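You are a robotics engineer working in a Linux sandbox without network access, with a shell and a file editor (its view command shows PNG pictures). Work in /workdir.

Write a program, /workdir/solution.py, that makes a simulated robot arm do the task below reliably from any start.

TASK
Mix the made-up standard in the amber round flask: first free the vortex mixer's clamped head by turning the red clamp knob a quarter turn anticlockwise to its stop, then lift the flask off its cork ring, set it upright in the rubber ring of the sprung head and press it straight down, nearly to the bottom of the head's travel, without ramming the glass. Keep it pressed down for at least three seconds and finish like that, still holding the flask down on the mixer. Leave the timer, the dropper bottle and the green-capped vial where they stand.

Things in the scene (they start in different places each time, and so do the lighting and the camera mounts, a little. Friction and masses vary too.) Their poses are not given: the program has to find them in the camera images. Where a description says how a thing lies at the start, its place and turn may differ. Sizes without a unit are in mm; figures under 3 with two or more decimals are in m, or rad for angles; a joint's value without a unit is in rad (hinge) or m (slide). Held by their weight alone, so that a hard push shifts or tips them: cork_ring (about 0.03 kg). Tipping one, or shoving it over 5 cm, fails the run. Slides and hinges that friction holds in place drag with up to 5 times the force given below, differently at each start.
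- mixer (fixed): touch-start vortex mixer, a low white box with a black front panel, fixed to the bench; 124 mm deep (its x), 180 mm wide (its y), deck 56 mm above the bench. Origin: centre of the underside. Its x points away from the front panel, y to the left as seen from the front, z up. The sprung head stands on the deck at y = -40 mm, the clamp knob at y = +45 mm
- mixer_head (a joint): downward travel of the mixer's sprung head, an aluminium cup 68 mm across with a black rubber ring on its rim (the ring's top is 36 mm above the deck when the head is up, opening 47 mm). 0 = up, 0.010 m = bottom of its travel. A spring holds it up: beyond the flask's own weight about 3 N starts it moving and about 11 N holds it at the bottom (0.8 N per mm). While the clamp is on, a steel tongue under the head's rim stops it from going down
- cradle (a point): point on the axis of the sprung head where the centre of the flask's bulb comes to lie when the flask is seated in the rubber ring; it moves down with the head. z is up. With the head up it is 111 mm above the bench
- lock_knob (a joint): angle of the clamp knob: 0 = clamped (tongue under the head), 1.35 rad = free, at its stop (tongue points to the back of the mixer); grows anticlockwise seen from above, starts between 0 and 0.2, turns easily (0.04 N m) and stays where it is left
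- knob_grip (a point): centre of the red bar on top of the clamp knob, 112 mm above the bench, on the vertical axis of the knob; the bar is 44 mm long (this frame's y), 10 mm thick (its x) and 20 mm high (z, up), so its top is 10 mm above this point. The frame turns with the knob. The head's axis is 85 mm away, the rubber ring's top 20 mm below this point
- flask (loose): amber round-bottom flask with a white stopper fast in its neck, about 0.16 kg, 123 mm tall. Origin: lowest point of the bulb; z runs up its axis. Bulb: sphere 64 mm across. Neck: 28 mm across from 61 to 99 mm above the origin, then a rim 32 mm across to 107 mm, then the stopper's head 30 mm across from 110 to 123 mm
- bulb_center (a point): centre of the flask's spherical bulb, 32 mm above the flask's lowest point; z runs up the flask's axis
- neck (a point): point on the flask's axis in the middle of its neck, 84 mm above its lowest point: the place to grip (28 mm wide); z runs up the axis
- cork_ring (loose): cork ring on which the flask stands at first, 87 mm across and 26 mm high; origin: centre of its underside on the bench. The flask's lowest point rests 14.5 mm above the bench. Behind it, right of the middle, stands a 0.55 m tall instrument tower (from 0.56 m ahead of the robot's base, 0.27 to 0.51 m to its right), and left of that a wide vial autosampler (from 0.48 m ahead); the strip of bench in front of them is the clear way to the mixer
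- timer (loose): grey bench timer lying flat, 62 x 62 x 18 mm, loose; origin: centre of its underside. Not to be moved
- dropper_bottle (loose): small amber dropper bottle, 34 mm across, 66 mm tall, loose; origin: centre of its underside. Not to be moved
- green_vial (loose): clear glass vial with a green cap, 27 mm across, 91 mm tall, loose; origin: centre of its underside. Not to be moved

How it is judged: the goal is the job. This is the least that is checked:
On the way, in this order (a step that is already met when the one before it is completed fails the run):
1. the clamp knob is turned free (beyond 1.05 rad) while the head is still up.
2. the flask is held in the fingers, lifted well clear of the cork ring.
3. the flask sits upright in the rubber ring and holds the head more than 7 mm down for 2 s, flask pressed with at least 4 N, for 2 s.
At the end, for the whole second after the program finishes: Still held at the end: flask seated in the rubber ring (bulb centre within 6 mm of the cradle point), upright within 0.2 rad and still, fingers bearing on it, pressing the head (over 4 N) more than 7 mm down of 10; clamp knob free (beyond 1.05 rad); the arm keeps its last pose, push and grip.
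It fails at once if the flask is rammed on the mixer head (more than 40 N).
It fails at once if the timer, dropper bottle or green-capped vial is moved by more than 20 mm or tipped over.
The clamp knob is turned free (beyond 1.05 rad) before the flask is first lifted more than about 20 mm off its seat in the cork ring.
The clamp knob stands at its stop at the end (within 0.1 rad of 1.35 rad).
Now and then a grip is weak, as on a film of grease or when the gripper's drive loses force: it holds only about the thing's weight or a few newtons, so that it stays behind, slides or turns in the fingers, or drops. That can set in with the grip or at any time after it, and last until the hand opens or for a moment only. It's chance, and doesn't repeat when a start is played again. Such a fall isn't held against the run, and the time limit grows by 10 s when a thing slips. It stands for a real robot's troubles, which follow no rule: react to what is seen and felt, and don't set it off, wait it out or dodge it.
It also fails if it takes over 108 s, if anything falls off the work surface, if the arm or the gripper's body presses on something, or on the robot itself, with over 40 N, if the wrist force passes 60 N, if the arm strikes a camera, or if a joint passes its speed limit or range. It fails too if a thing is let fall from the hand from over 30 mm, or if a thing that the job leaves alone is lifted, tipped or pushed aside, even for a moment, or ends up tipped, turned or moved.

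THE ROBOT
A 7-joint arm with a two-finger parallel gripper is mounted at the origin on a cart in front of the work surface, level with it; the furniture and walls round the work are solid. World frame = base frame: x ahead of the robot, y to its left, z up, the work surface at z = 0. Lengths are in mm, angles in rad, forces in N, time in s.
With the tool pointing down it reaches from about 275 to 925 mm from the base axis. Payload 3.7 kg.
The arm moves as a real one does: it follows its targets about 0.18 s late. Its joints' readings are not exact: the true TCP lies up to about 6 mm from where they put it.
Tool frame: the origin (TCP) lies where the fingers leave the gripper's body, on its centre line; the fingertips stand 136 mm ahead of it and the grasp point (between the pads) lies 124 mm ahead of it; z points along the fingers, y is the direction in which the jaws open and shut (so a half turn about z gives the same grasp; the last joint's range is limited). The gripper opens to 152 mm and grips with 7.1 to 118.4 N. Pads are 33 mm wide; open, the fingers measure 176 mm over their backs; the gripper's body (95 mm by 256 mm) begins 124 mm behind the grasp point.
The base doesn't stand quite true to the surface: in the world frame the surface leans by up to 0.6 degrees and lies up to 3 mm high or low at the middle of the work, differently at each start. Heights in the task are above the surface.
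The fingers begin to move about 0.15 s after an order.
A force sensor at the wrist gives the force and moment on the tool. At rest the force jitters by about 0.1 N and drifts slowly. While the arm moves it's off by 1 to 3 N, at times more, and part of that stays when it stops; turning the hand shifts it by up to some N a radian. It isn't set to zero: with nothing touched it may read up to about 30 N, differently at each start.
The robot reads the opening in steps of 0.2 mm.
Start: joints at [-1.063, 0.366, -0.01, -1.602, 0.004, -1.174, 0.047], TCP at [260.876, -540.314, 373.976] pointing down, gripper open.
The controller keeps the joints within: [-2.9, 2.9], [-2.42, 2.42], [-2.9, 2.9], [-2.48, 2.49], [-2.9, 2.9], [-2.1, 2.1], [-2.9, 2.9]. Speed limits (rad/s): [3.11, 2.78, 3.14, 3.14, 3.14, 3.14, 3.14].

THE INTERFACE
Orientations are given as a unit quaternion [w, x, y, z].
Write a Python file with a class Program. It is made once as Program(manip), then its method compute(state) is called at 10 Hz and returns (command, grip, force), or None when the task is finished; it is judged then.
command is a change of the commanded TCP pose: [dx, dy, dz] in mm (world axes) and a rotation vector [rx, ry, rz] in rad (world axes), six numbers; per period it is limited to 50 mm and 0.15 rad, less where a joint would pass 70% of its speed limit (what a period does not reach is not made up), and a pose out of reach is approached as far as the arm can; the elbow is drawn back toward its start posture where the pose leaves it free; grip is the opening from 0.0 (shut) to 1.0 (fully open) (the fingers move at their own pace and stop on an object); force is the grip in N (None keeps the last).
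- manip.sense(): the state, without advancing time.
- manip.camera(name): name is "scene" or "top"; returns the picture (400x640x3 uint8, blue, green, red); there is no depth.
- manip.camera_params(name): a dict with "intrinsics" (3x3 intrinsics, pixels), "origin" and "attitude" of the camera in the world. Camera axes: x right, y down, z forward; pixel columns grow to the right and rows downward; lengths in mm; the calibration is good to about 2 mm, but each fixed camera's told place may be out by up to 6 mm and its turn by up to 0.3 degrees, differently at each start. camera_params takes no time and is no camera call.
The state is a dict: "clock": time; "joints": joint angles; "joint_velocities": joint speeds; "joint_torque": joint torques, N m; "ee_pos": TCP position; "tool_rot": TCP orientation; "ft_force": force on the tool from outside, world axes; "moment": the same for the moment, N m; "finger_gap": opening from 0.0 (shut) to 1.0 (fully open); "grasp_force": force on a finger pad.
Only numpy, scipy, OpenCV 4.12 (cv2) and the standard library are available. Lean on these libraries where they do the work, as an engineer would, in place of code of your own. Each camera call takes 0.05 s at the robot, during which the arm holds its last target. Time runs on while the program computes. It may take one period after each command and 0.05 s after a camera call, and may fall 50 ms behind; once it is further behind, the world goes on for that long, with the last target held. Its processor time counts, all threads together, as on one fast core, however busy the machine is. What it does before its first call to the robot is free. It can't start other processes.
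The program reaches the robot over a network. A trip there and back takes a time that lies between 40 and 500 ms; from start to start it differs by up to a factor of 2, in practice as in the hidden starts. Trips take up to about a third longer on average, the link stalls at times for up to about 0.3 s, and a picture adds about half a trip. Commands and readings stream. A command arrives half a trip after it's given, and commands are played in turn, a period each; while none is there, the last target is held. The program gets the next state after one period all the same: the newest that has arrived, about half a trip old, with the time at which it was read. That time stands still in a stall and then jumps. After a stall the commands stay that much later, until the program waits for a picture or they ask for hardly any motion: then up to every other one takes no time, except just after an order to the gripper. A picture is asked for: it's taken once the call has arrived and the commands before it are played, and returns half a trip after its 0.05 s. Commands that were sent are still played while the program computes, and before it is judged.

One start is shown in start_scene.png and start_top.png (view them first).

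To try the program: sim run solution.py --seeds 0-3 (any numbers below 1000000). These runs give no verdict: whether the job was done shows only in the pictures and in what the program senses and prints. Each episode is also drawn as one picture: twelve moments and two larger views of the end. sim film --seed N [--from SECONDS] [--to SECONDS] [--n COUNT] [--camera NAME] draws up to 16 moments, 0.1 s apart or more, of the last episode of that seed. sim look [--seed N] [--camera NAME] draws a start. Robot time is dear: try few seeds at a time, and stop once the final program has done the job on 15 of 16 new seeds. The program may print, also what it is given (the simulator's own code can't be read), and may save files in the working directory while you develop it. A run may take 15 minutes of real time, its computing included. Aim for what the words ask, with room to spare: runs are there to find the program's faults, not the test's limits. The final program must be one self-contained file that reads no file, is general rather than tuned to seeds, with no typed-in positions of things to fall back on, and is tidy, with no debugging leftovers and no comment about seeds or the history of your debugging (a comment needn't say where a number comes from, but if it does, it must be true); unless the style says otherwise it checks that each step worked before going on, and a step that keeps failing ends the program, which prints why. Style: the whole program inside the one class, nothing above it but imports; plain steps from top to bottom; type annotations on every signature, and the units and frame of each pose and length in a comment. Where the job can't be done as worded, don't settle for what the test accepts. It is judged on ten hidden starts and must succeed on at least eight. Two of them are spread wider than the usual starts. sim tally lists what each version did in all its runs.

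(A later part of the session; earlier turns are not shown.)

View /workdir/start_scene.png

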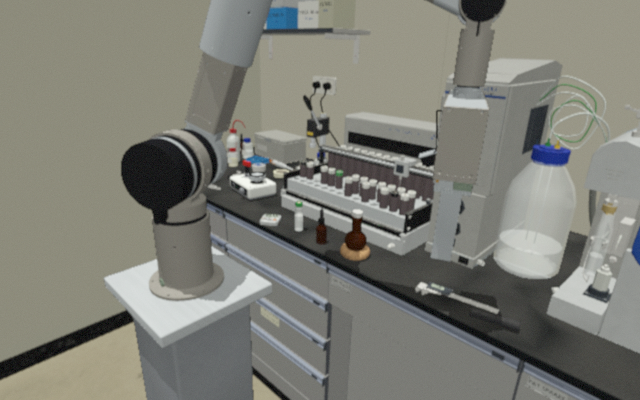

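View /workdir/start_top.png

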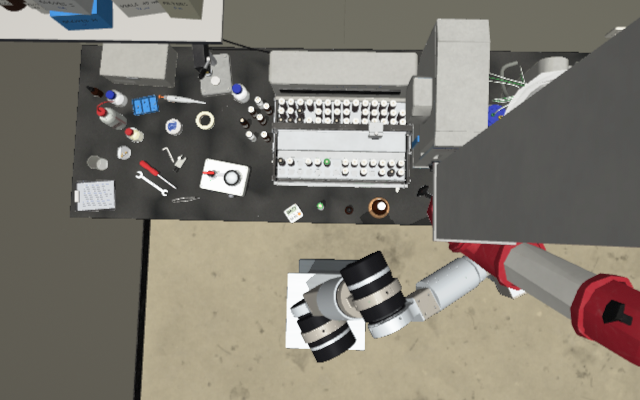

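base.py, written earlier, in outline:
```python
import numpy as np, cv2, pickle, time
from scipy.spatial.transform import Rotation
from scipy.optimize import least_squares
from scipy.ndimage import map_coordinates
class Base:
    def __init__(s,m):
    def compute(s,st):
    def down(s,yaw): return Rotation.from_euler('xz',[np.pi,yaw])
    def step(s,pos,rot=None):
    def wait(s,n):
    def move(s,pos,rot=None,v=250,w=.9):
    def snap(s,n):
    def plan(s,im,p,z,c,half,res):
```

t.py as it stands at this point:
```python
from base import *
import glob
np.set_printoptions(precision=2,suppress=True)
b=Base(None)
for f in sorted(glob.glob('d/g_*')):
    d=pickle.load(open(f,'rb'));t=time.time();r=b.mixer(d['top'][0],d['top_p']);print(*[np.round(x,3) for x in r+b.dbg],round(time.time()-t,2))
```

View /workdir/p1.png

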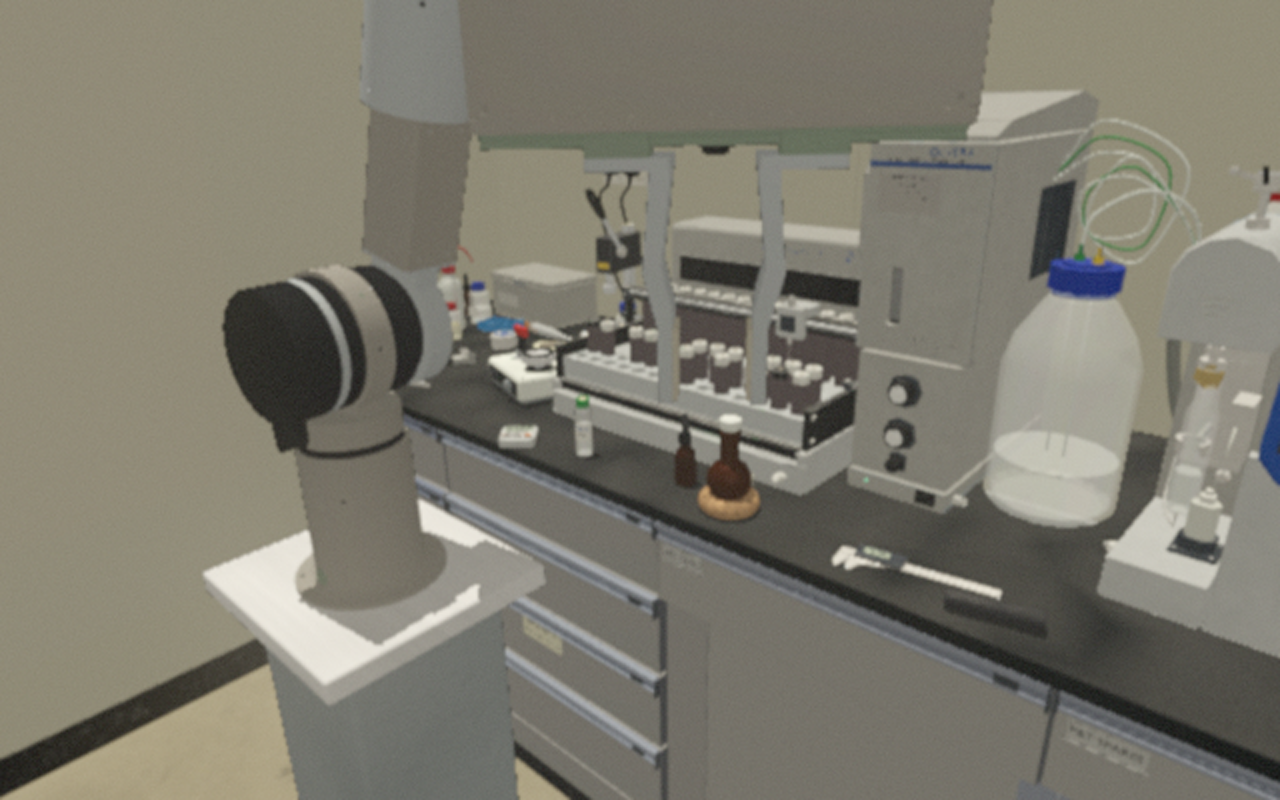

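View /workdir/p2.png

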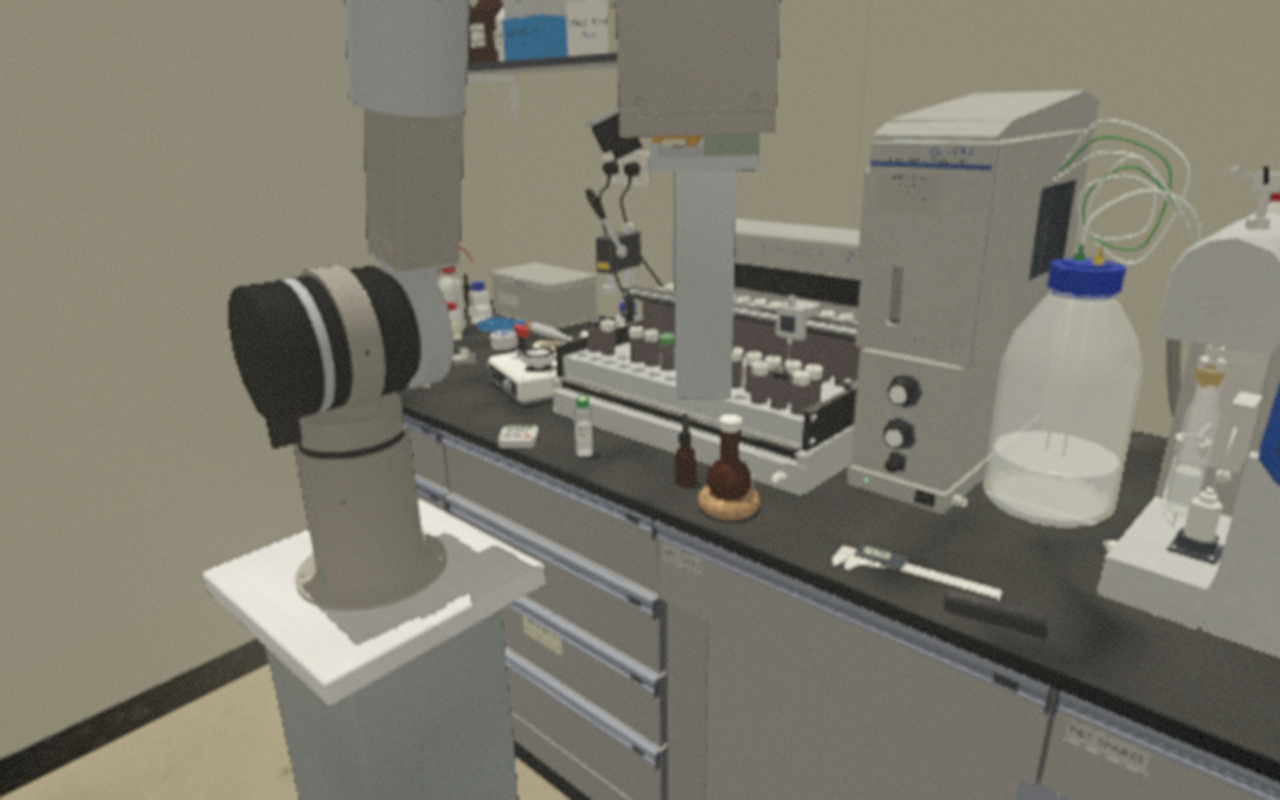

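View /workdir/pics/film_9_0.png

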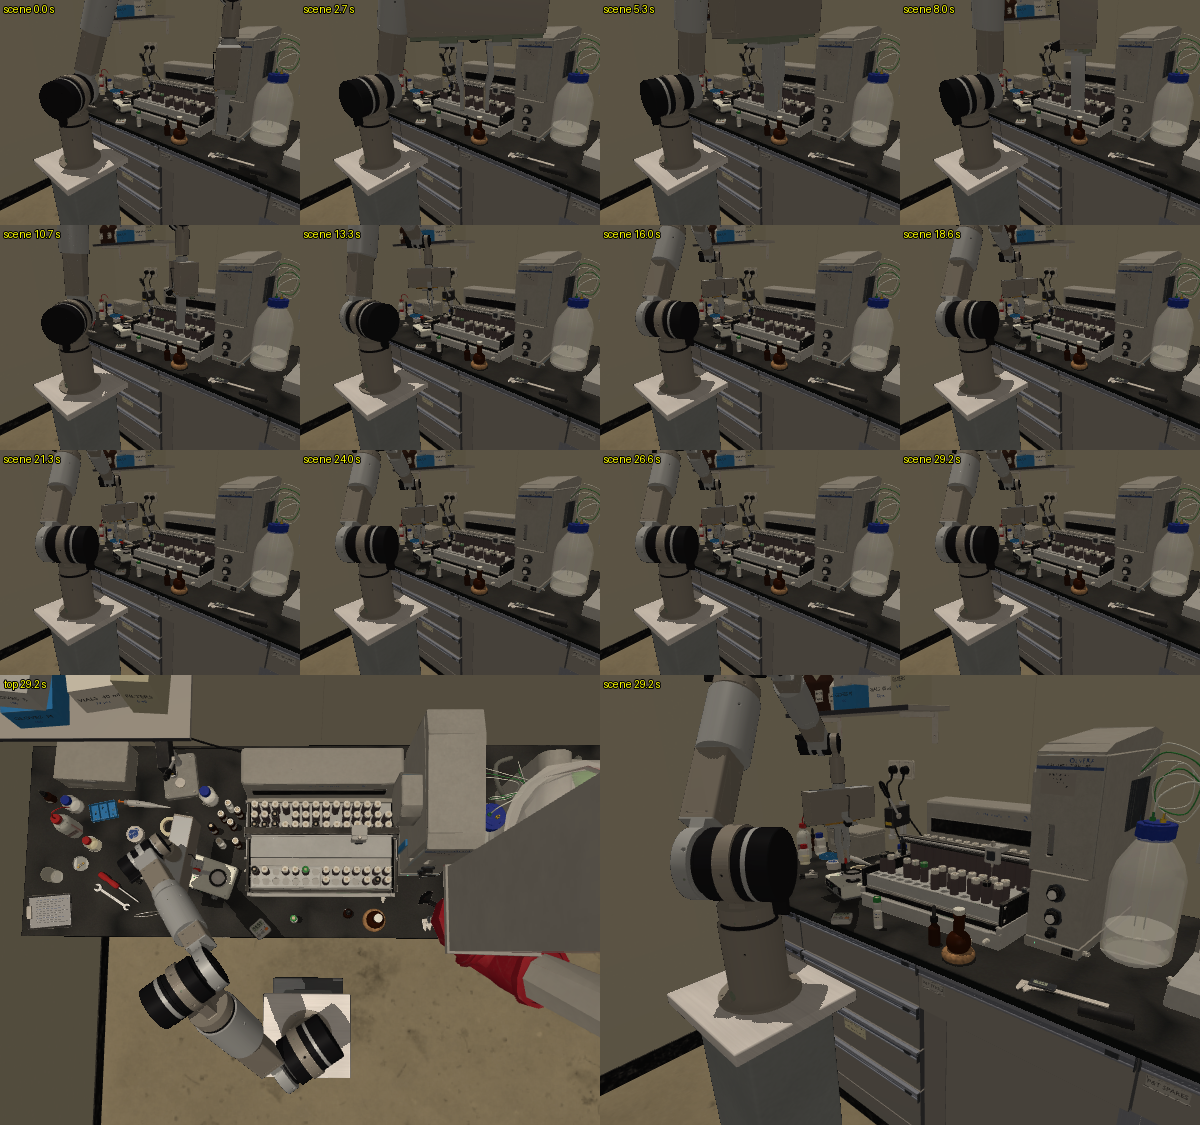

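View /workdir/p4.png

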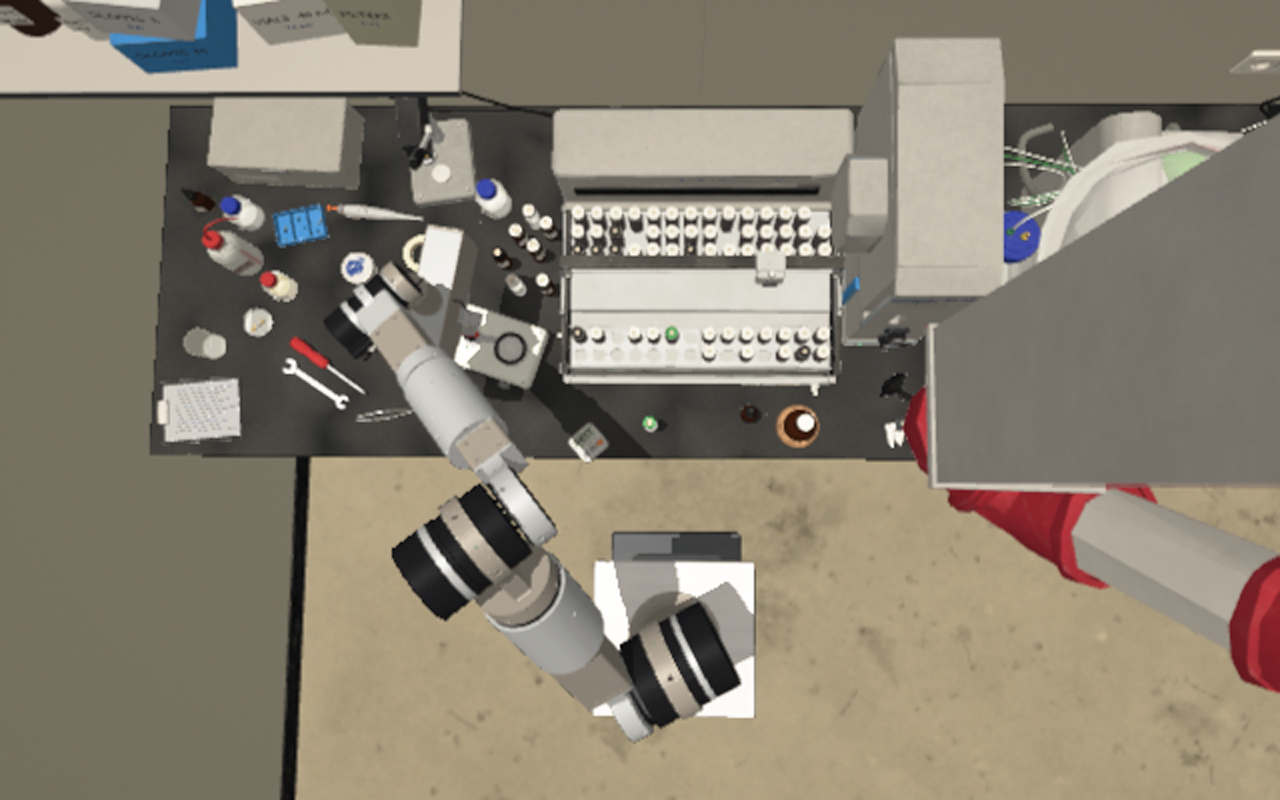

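```bash
cd /workdir; cat > t.py <<'E'
from base import *
import glob
log,pics=pickle.load(open(sorted(glob.glob('d/x_*'))[-1],'rb'))
n,im,p,st=pics[1]
Rt=Rotation.from_quat(st['tool_rot'],scalar_first=True).as_matrix();Rm=Rotation.from_quat(p['attitude'],scalar_first=True).as_matrix()
s=6
A=np.c_[Rt[:,1]/s,Rt[:,2]/s,st['ee_pos']-70*Rt[:,1]-10*Rt[:,2]+16*Rt[:,0]-p['origin']]
v=cv2.warpPerspective(im,p['intrinsics']@Rm.T@A,(140*s,160*s),flags=cv2.INTER_CUBIC|cv2.WARP_INVERSE_MAP)
for z in range(0,150,10): cv2.putText(v,'-%d'%z,(0,(z+10)*s+4),0,.5,(0,255,255))
cv2.imwrite('m.png',v)
E
python3 t.py
```

View /workdir/m.png

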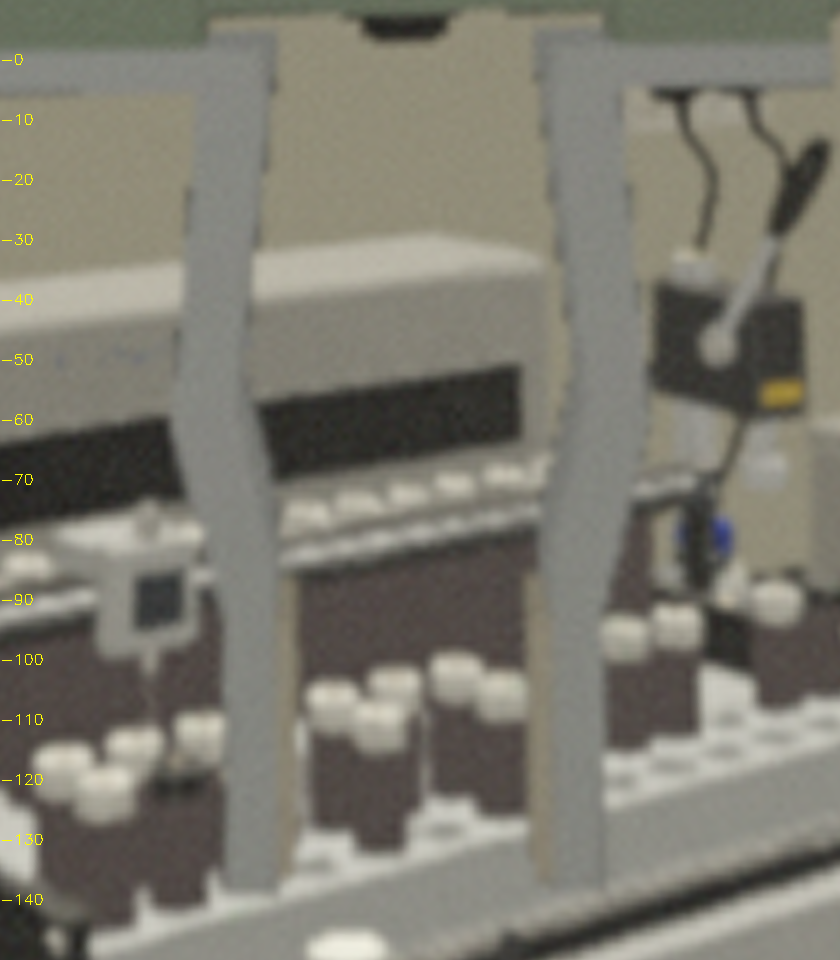

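```bash
cd /workdir; cat > solution.py <<'E'
from collections.abc import Generator
from typing import Any

import cv2
import numpy as np
from scipy.optimize import least_squares
from scipy.spatial.transform import Rotation


class Program:
    """Frees the vortex mixer's clamp and presses the flask down on its head."""

    Steps = Generator[np.ndarray, None, Any]

    UP = np.array([0.0, 0.0, 1.0])
    FINGER_LENGTH = 136.0
    FULL_OPENING = 152.0
    LIGHT_GRIP = 7.1
    KNOB_GRIP = 14.0
    FLASK_GRIP = 45.0
    TRAVEL_HEIGHT = 240.0

    BAR_TOP = 122.0
    RING_TOP = 92.0
    CRADLE = 111.0
    KNOB_TO_HEAD = 85.0
    KNOB_STOP = 1.35
    CORK_SEAT = 46.5
    TIP_ABOVE_BULB = 44.0

    class Failure(Exception):
        pass

    def __init__(self, manip: Any) -> None:
        self.manip = manip
        self.script = self.run()
        self.state = manip.sense()
        self.tip = self.measured_tip()
        self.rot = Rotation.from_quat(self.state["tool_rot"], scalar_first=True)
        self.opening = self.FULL_OPENING
        self.grip_force = self.LIGHT_GRIP
        self.offset = np.zeros(3)

    def compute(self, state: dict) -> tuple[np.ndarray, float, float] | None:
        self.state = state
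        try:
            return next(self.script), self.opening / self.FULL_OPENING, self.grip_force
        except StopIteration:
            print("Done")
        except self.Failure as reason:
            print(f"Stopped: {reason}")
        return None

    def run(self) -> Steps:
        head, knob, yaw, angle = self.find_mixer()
        print('mixer', head, knob, yaw, angle)
        yield from self.turn_knob(knob, yaw, angle)
        head = head + self.offset
        yield from self.rise()
        bulb, axis = self.find_flask()
        print('flask', bulb, axis)
        yield from self.pick(bulb + self.offset * [1, 1, 0.5], axis)
        yield from self.press(head)

    def turn_knob(self, knob: np.ndarray, yaw: float, angle: float) -> Steps:
        radial = np.arctan2(knob[1], knob[0])
        start = yaw + angle + np.pi / 2
        start -= np.pi * np.round((start + np.pi / 4 - radial) / np.pi)
        across, along = self.pointing_down(start), self.pointing_down(start + np.pi / 2)
        self.opening = 6.0
        yield from self.travel(knob + self.offset, across)
        yield from self.move(knob + self.offset + 18 * self.UP)
        yield from self.settle()
        top = yield from self.touch_down(36.0, 3.0)
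        if top is None:
            raise self.Failure("no knob")
        centre = np.r_[(knob + self.offset)[:2], top - 14]
        yield from self.move(centre + 20 * self.UP)
        yield from self.settle()
        for rot, width in (across, 10.3), (along, 44.3):
            yield from self.open_to(width + 50)
            yield from self.move(centre, rot)
            yield from self.settle()
            before = self.force()
            yield from self.close(self.LIGHT_GRIP)
            jaw = rot.apply([0, 1, 0])
            side = np.sign((self.force() - before) @ jaw)
            centre += jaw * ((self.measured_tip() - centre) @ jaw + side * (self.gap() - width) / 2)
            print('squeeze', self.gap(), self.force() - before, centre - knob)
        self.offset = centre + 14 * self.UP - knob
        yield from self.open_to(70)
        yield from self.move(centre, across)
        yield from self.settle()
        yield from self.close(self.KNOB_GRIP)
        yield from self.move(centre, self.pointing_down(start - angle + self.KNOB_STOP + 0.07), turn_rate=0.9)
        yield from self.settle()
        yield from self.open_to(62)

    def pick(self, bulb: np.ndarray, axis: np.ndarray) -> Steps:
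        grasp = bulb + self.TIP_ABOVE_BULB * self.UP
        yield from self.travel(grasp, self.pointing_down(0.0))
        print('knob', self.find_mixer())
        yield from self.move(grasp, speed=150)
        yield from self.settle()
        self.grip_force = self.FLASK_GRIP
        for self.opening in np.arange(self.opening, 26, -4.0):
            yield from self.wait(1)
        yield from self.close(self.FLASK_GRIP)
        print('grip', self.gap())
        yield from self.rise()

    def press(self, head: np.ndarray) -> Steps:
        seat = head + (self.CRADLE - self.RING_TOP + self.TIP_ABOVE_BULB) * self.UP
        yield from self.travel(seat, self.rot)
        yield from self.move(seat + 20 * self.UP)
        yield from self.settle()
        print('gap', self.gap(), 'seat', seat)
        zero = self.force()
        for _ in range(200):
            f = self.force() - zero
            if f[2] > 11:
                break
            yield from self.step(self.tip - (0.8 if f[2] < 2.5 else 0.3) * self.UP)
        yield from self.wait(20)
        for d in [2, 0, 0], [-4, 0, 0], [2, 0, 0], [0, 2, 0], [0, -4, 0], [0, 2, 0]:
            yield from self.move(self.tip + d)
            yield from self.wait(10)

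    # Motion

    def measured_tip(self) -> np.ndarray:
        rot = Rotation.from_quat(self.state["tool_rot"], scalar_first=True)
        return self.state["ee_pos"] + rot.apply(self.FINGER_LENGTH * self.UP)

    def force(self) -> np.ndarray:
        return np.array(self.state["ft_force"])

    def gap(self) -> float:
        return self.state["finger_gap"] * self.FULL_OPENING

    def pointing_down(self, yaw: float) -> Rotation:
        return Rotation.from_euler("xz", [np.pi, yaw])

    def step(self, tip: np.ndarray, rot: Rotation | None = None) -> Steps:
        rot = self.rot if rot is None else rot
        shift = tip - self.tip - self.FINGER_LENGTH * (rot.apply(self.UP) - self.rot.apply(self.UP))
        turn = (rot * self.rot.inv()).as_rotvec()
        self.tip, self.rot = np.array(tip, float), rot
        yield np.r_[shift, turn]

    def wait(self, periods: int) -> Steps:
        for _ in range(periods):
            yield np.zeros(6)

    def move(self, tip: np.ndarray, rot: Rotation | None = None, speed: float = 400.0, turn_rate: float = 1.4) -> Steps:
        tip0, rot0 = self.tip, self.rot
        turn = np.zeros(3) if rot is None else (rot * rot0.inv()).as_rotvec()
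        distance = np.linalg.norm(tip - tip0)
        duration = max(1.5 * distance / speed, 1.5 * np.linalg.norm(turn) / turn_rate, np.sqrt(distance / 150), 0.1)
        for u in np.linspace(0, 1, int(np.ceil(10 * duration)) + 1)[1:]:
            u = u * u * (3 - 2 * u)
            yield from self.step(tip0 + u * (tip - tip0), Rotation.from_rotvec(u * turn) * rot0)

    def rise(self) -> Steps:
        yield from self.move(np.r_[self.tip[:2], self.TRAVEL_HEIGHT])

    def travel(self, goal: np.ndarray, rot: Rotation) -> Steps:
        yield from self.move(np.r_[goal[:2], self.TRAVEL_HEIGHT], rot)

    def settle(self) -> Steps:
        previous, calm = self.state, 0
        for _ in range(25):
            yield from self.wait(1)
            elapsed = self.state["clock"] - previous["clock"]
            if elapsed <= 0:
                continue
            speed = np.linalg.norm(self.state["ee_pos"] - previous["ee_pos"]) / elapsed
            twist = (Rotation.from_quat(self.state["tool_rot"], scalar_first=True) * self.rot.inv()).magnitude()
            arrived = np.linalg.norm(self.measured_tip() - self.tip) < 4 and twist < 0.02
            previous, calm = self.state, calm + 1 if arrived and speed < 4 else 0
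            if calm >= 2:
                return

    def open_to(self, opening: float) -> Steps:
        self.opening = opening
        for _ in range(25):
            yield from self.wait(1)
            if abs(self.gap() - opening) < 8:
                return

    def close(self, force: float) -> Steps:
        self.opening, self.grip_force = 0.0, force
        first, previous, calm = self.gap(), self.state, 0
        for _ in range(25):
            yield from self.wait(1)
            if self.state["clock"] > previous["clock"]:
                still = abs(self.state["finger_gap"] - previous["finger_gap"]) * self.FULL_OPENING < 0.5
                previous, calm = self.state, calm + 1 if still and (self.gap() < first - 5 or self.state["grasp_force"] > 3) else 0
            if calm >= 2:
                return

    def touch_down(self, depth: float, lead: float) -> Steps:
        zero, floor = self.force(), self.tip[2] - depth
        for _ in range(150):
            height = self.measured_tip()[2]
            if (self.force() - zero)[2] > 3:
                return height
            if self.tip[2] <= floor:
                break
            yield from self.step(self.tip - np.clip(lead + 0.7 - (height - self.tip[2]), 0, lead / 5) * self.UP)
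        return None

    # Vision

    def look(self) -> None:
        self.picture = self.manip.camera("top").astype(np.float32)

    def plan_view(self, centre: np.ndarray, half: float, pitch: float) -> np.ndarray:
        camera = self.manip.camera_params("top")
        to_camera = Rotation.from_quat(camera["attitude"], scalar_first=True).as_matrix().T
        plane = np.c_[[pitch, 0, 0], [0, pitch, 0], centre - [half, half, 0] - camera["origin"]]
        size = int(2 * half / pitch) + 1
        return cv2.warpPerspective(self.picture, camera["intrinsics"] @ to_camera @ plane, (size, size),
                                   flags=cv2.INTER_LINEAR | cv2.WARP_INVERSE_MAP)

    def match_rings(self, image: np.ndarray, centre: np.ndarray, pitch: float, radii: list, levels: list) -> tuple[np.ndarray, float]:
        reach = int(radii[-1] / pitch)
        radius = pitch * np.hypot(*np.mgrid[-reach:reach + 1, -reach:reach + 1])
        template = np.float32(levels)[np.minimum(np.searchsorted(radii, radius), len(levels) - 1)]
        template = cv2.GaussianBlur(template, (0, 0), 2 / pitch)
        scores = cv2.matchTemplate(image, template, cv2.TM_CCOEFF)
        spot = np.array(cv2.minMaxLoc(scores)[3])
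        patch = image[spot[1]:spot[1] + 2 * reach + 1, spot[0]:spot[0] + 2 * reach + 1]
        quality = cv2.matchTemplate(patch, template, cv2.TM_CCOEFF_NORMED).item()
        return centre + np.r_[(spot + reach - (len(image) - 1) / 2) * pitch, 0], quality

    def find_mixer(self) -> tuple:
        self.look()
        head = np.array([0, 0, self.RING_TOP])
        for half, pitch in (950, 2.5), (50, 0.5):
            head, quality = self.match_rings(self.plan_view(head, half, pitch).mean(2), head, pitch, [26, 33, 42 if half > 50 else 35], [1, 0, 1])
        view = self.plan_view(np.r_[head[:2], self.BAR_TOP - 6], 125, 1)
        red = np.clip(view[..., 2] - view[..., :2].max(2) - 30, 0, None)
        red *= np.abs(np.hypot(*np.mgrid[-125:126, -125:126]) - self.KNOB_TO_HEAD) < 35
        bar = cv2.moments(np.minimum(red, 0.6 * red.max()))
        toward = np.array([bar["m10"], bar["m01"]]) / bar["m00"] - 125
        yaw = np.arctan2(toward[1], toward[0]) - np.pi / 2
        angle = (0.5 * np.arctan2(2 * bar["mu11"], bar["mu20"] - bar["mu02"]) - yaw - np.pi / 2 + 0.8) % np.pi - 0.8
        knob = np.r_[head[:2] + toward * self.KNOB_TO_HEAD / np.linalg.norm(toward), self.BAR_TOP]
        return head, knob, yaw, angle

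    def find_flask(self) -> tuple:
        self.look()
        cork = np.array([0, 0, 13.0])
        for half, pitch in (950, 2.5), (60, 0.5):
            b, g, r = cv2.split(self.plan_view(cork, half, pitch))
            tan = np.clip(np.minimum(r - g, 2 * (g - b)), 0, 40) * (r > 110)
            cork, quality = self.match_rings(np.float32(tan), cork, pitch, [33, 43.5, 50], [0, 1, 0])
        top = np.r_[cork[:2], self.CORK_SEAT + 91]
        top, q2 = self.match_rings(self.plan_view(top, 45, 0.5).min(2), top, 0.5, [15, 20], [1, 0])
        bulb = np.r_[cork[:2], self.CORK_SEAT]
        print('q', quality, q2)
        return bulb, (top - bulb) / np.linalg.norm(top - bulb)
E
cat > dev.tail <<'E'

import pickle as _pk, time as _t
np.set_printoptions(precision=2, suppress=True, linewidth=200)
_P = Program
class Program(_P):
    def __init__(s, m):
        s._log = []; s._pics = []
        class M:
            def sense(_): return m.sense()
            def camera_params(_, n): return m.camera_params(n)
            def camera(_, n):
                im = m.camera(n); s._pics.append((n, im, m.camera_params(n), s.state)); return im
        s._id = '%d' % (m.camera_params('top')['origin'][0] * 1000)
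        super().__init__(M())
    def compute(s, st):
        try:
            r = super().compute(st)
        except Exception:
            import traceback; print(traceback.format_exc()); r = None
        g = s.script; names = []
        while g is not None and getattr(g, 'gi_frame', None) is not None:
            names.append(g.gi_frame.f_code.co_name); g = g.gi_yieldfrom
        s._log.append(dict(st, cmd=s.tip.copy(), tip=s.measured_tip(), gapc=s.opening, tag='/'.join(n for n in names[1:] if n not in ('step', 'wait'))))
        if r is None:
            s.manip.camera('scene'); s.manip.camera('top'); print('log', s._id)
        if r is None or len(s._log) % 100 == 0:
            _pk.dump((s._log, s._pics), open('d/r_%s.pkl' % s._id, 'wb'))
        return r
E
cat > go.sh <<'E'
cat solution.py dev.tail > dev.py; sim run dev.py --seeds $1
E
cat > show.py <<'E'
import pickle,sys,numpy as np,cv2
from scipy.spatial.transform import Rotation as R
np.set_printoptions(precision=1,suppress=True,linewidth=200,floatmode='fixed')
log,pics=pickle.load(open(f'd/r_{sys.argv[1]}.pkl','rb'))
k=int(sys.argv[2]); t0,t1=map(float,sys.argv[3:5])
L=[l for l in log if t0<=l['clock']<=t1]
for l in L[::k]:
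    print('%.2f'%l['clock'],l['tag'][-24:],l['cmd'],l['tip']-l['cmd'],'y%.2f'%R.from_quat(l['tool_rot'],scalar_first=True).as_euler('xyz')[2],'F',l['ft_force']-L[0]['ft_force'],'M',((l['moment']-L[0]['moment'])*1000).astype(int),'g %.1f %.1f'%(l['finger_gap']*152,l['grasp_force']))
for i,p in enumerate(pics): cv2.imwrite(f'p{i}.png',cv2.resize(p[1],None,fx=2,fy=2,interpolation=cv2.INTER_CUBIC))
E
cat > t.py <<'E'
import pickle,glob,time,numpy as np
from solution import Program
np.set_printoptions(precision=2,suppress=True)
class M:
    def sense(s): return d['st']
    def camera(s,n): return d[n][0]
    def camera_params(s,n): return d[n+'_p']
for f in sorted(glob.glob('d/g_*')):
    d=pickle.load(open(f,'rb'));p=Program(M());t=time.time();print(*p.find_mixer(),*p.find_flask(),time.time()-t)
E
python3 t.py
```

```text
q 0.8859519362449646 0.9524153470993042
[432. 305.  92.] [451.97 387.62 122.  ] -0.2372088437123061 0.010967251090122643 [ 426.5 -328.    46.5] [-0.03  0.03  1.  ] 0.10559558868408203
q 0.8380943536758423 0.9516347646713257
[570. 320.  92.] [597.59 400.4  122.  ] -0.3305938798269965 0.165328117910583 [ 424.  -248.    46.5] [-0.01  0.03  1.  ] 0.09018397331237793
q 0.694743275642395 0.9685949087142944
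[570.5 322.   92. ] [584.34 405.87 122.  ] -0.16358329258597437 0.13416424419996797 [ 438.  -343.5   46.5] [-0.01  0.01  1.  ] 0.08725786209106445
q 0.9052276015281677 0.9540929794311523
[559. 423.  92.] [515.11 495.79 122.  ] 0.5426166480961272 0.12583559021851332 [ 410.  -337.5   46.5] [0.01 0.03 1.  ] 0.09726476669311523
q 0.9049898982048035 0.9434347152709961
[505.  296.5  92. ] [497.74 381.19 122.  ] 0.08545764231020736 0.15855368061500896 [ 421.  -216.    46.5] [0.01 0.03 1.  ] 0.08960556983947754
q 0.9241400957107544 0.9745007753372192
[452.  308.5  92. ] [461.65 392.95 122.  ] -0.1138336604607042 0.22978701542995128 [ 418.  -306.    46.5] [-0.01  0.03  1.  ] 0.08866143226623535
q 0.7336863875389099 0.7051349878311157
[575.5 334.   92. ] [572.31 418.94 122.  ] 0.037512568862082984 0.020748051622779817 [ 491.  -386.    46.5] [-0.09  0.02  1.  ] 0.08535289764404297
q 0.9116160273551941 0.9536052346229553
[508.5 333.5  92. ] [524.15 417.05 122.  ] -0.18513650429427275 0.1833758666635681 [ 421.  -278.    46.5] [-0.02  0.02  1.  ] 0.09587788581848145
```

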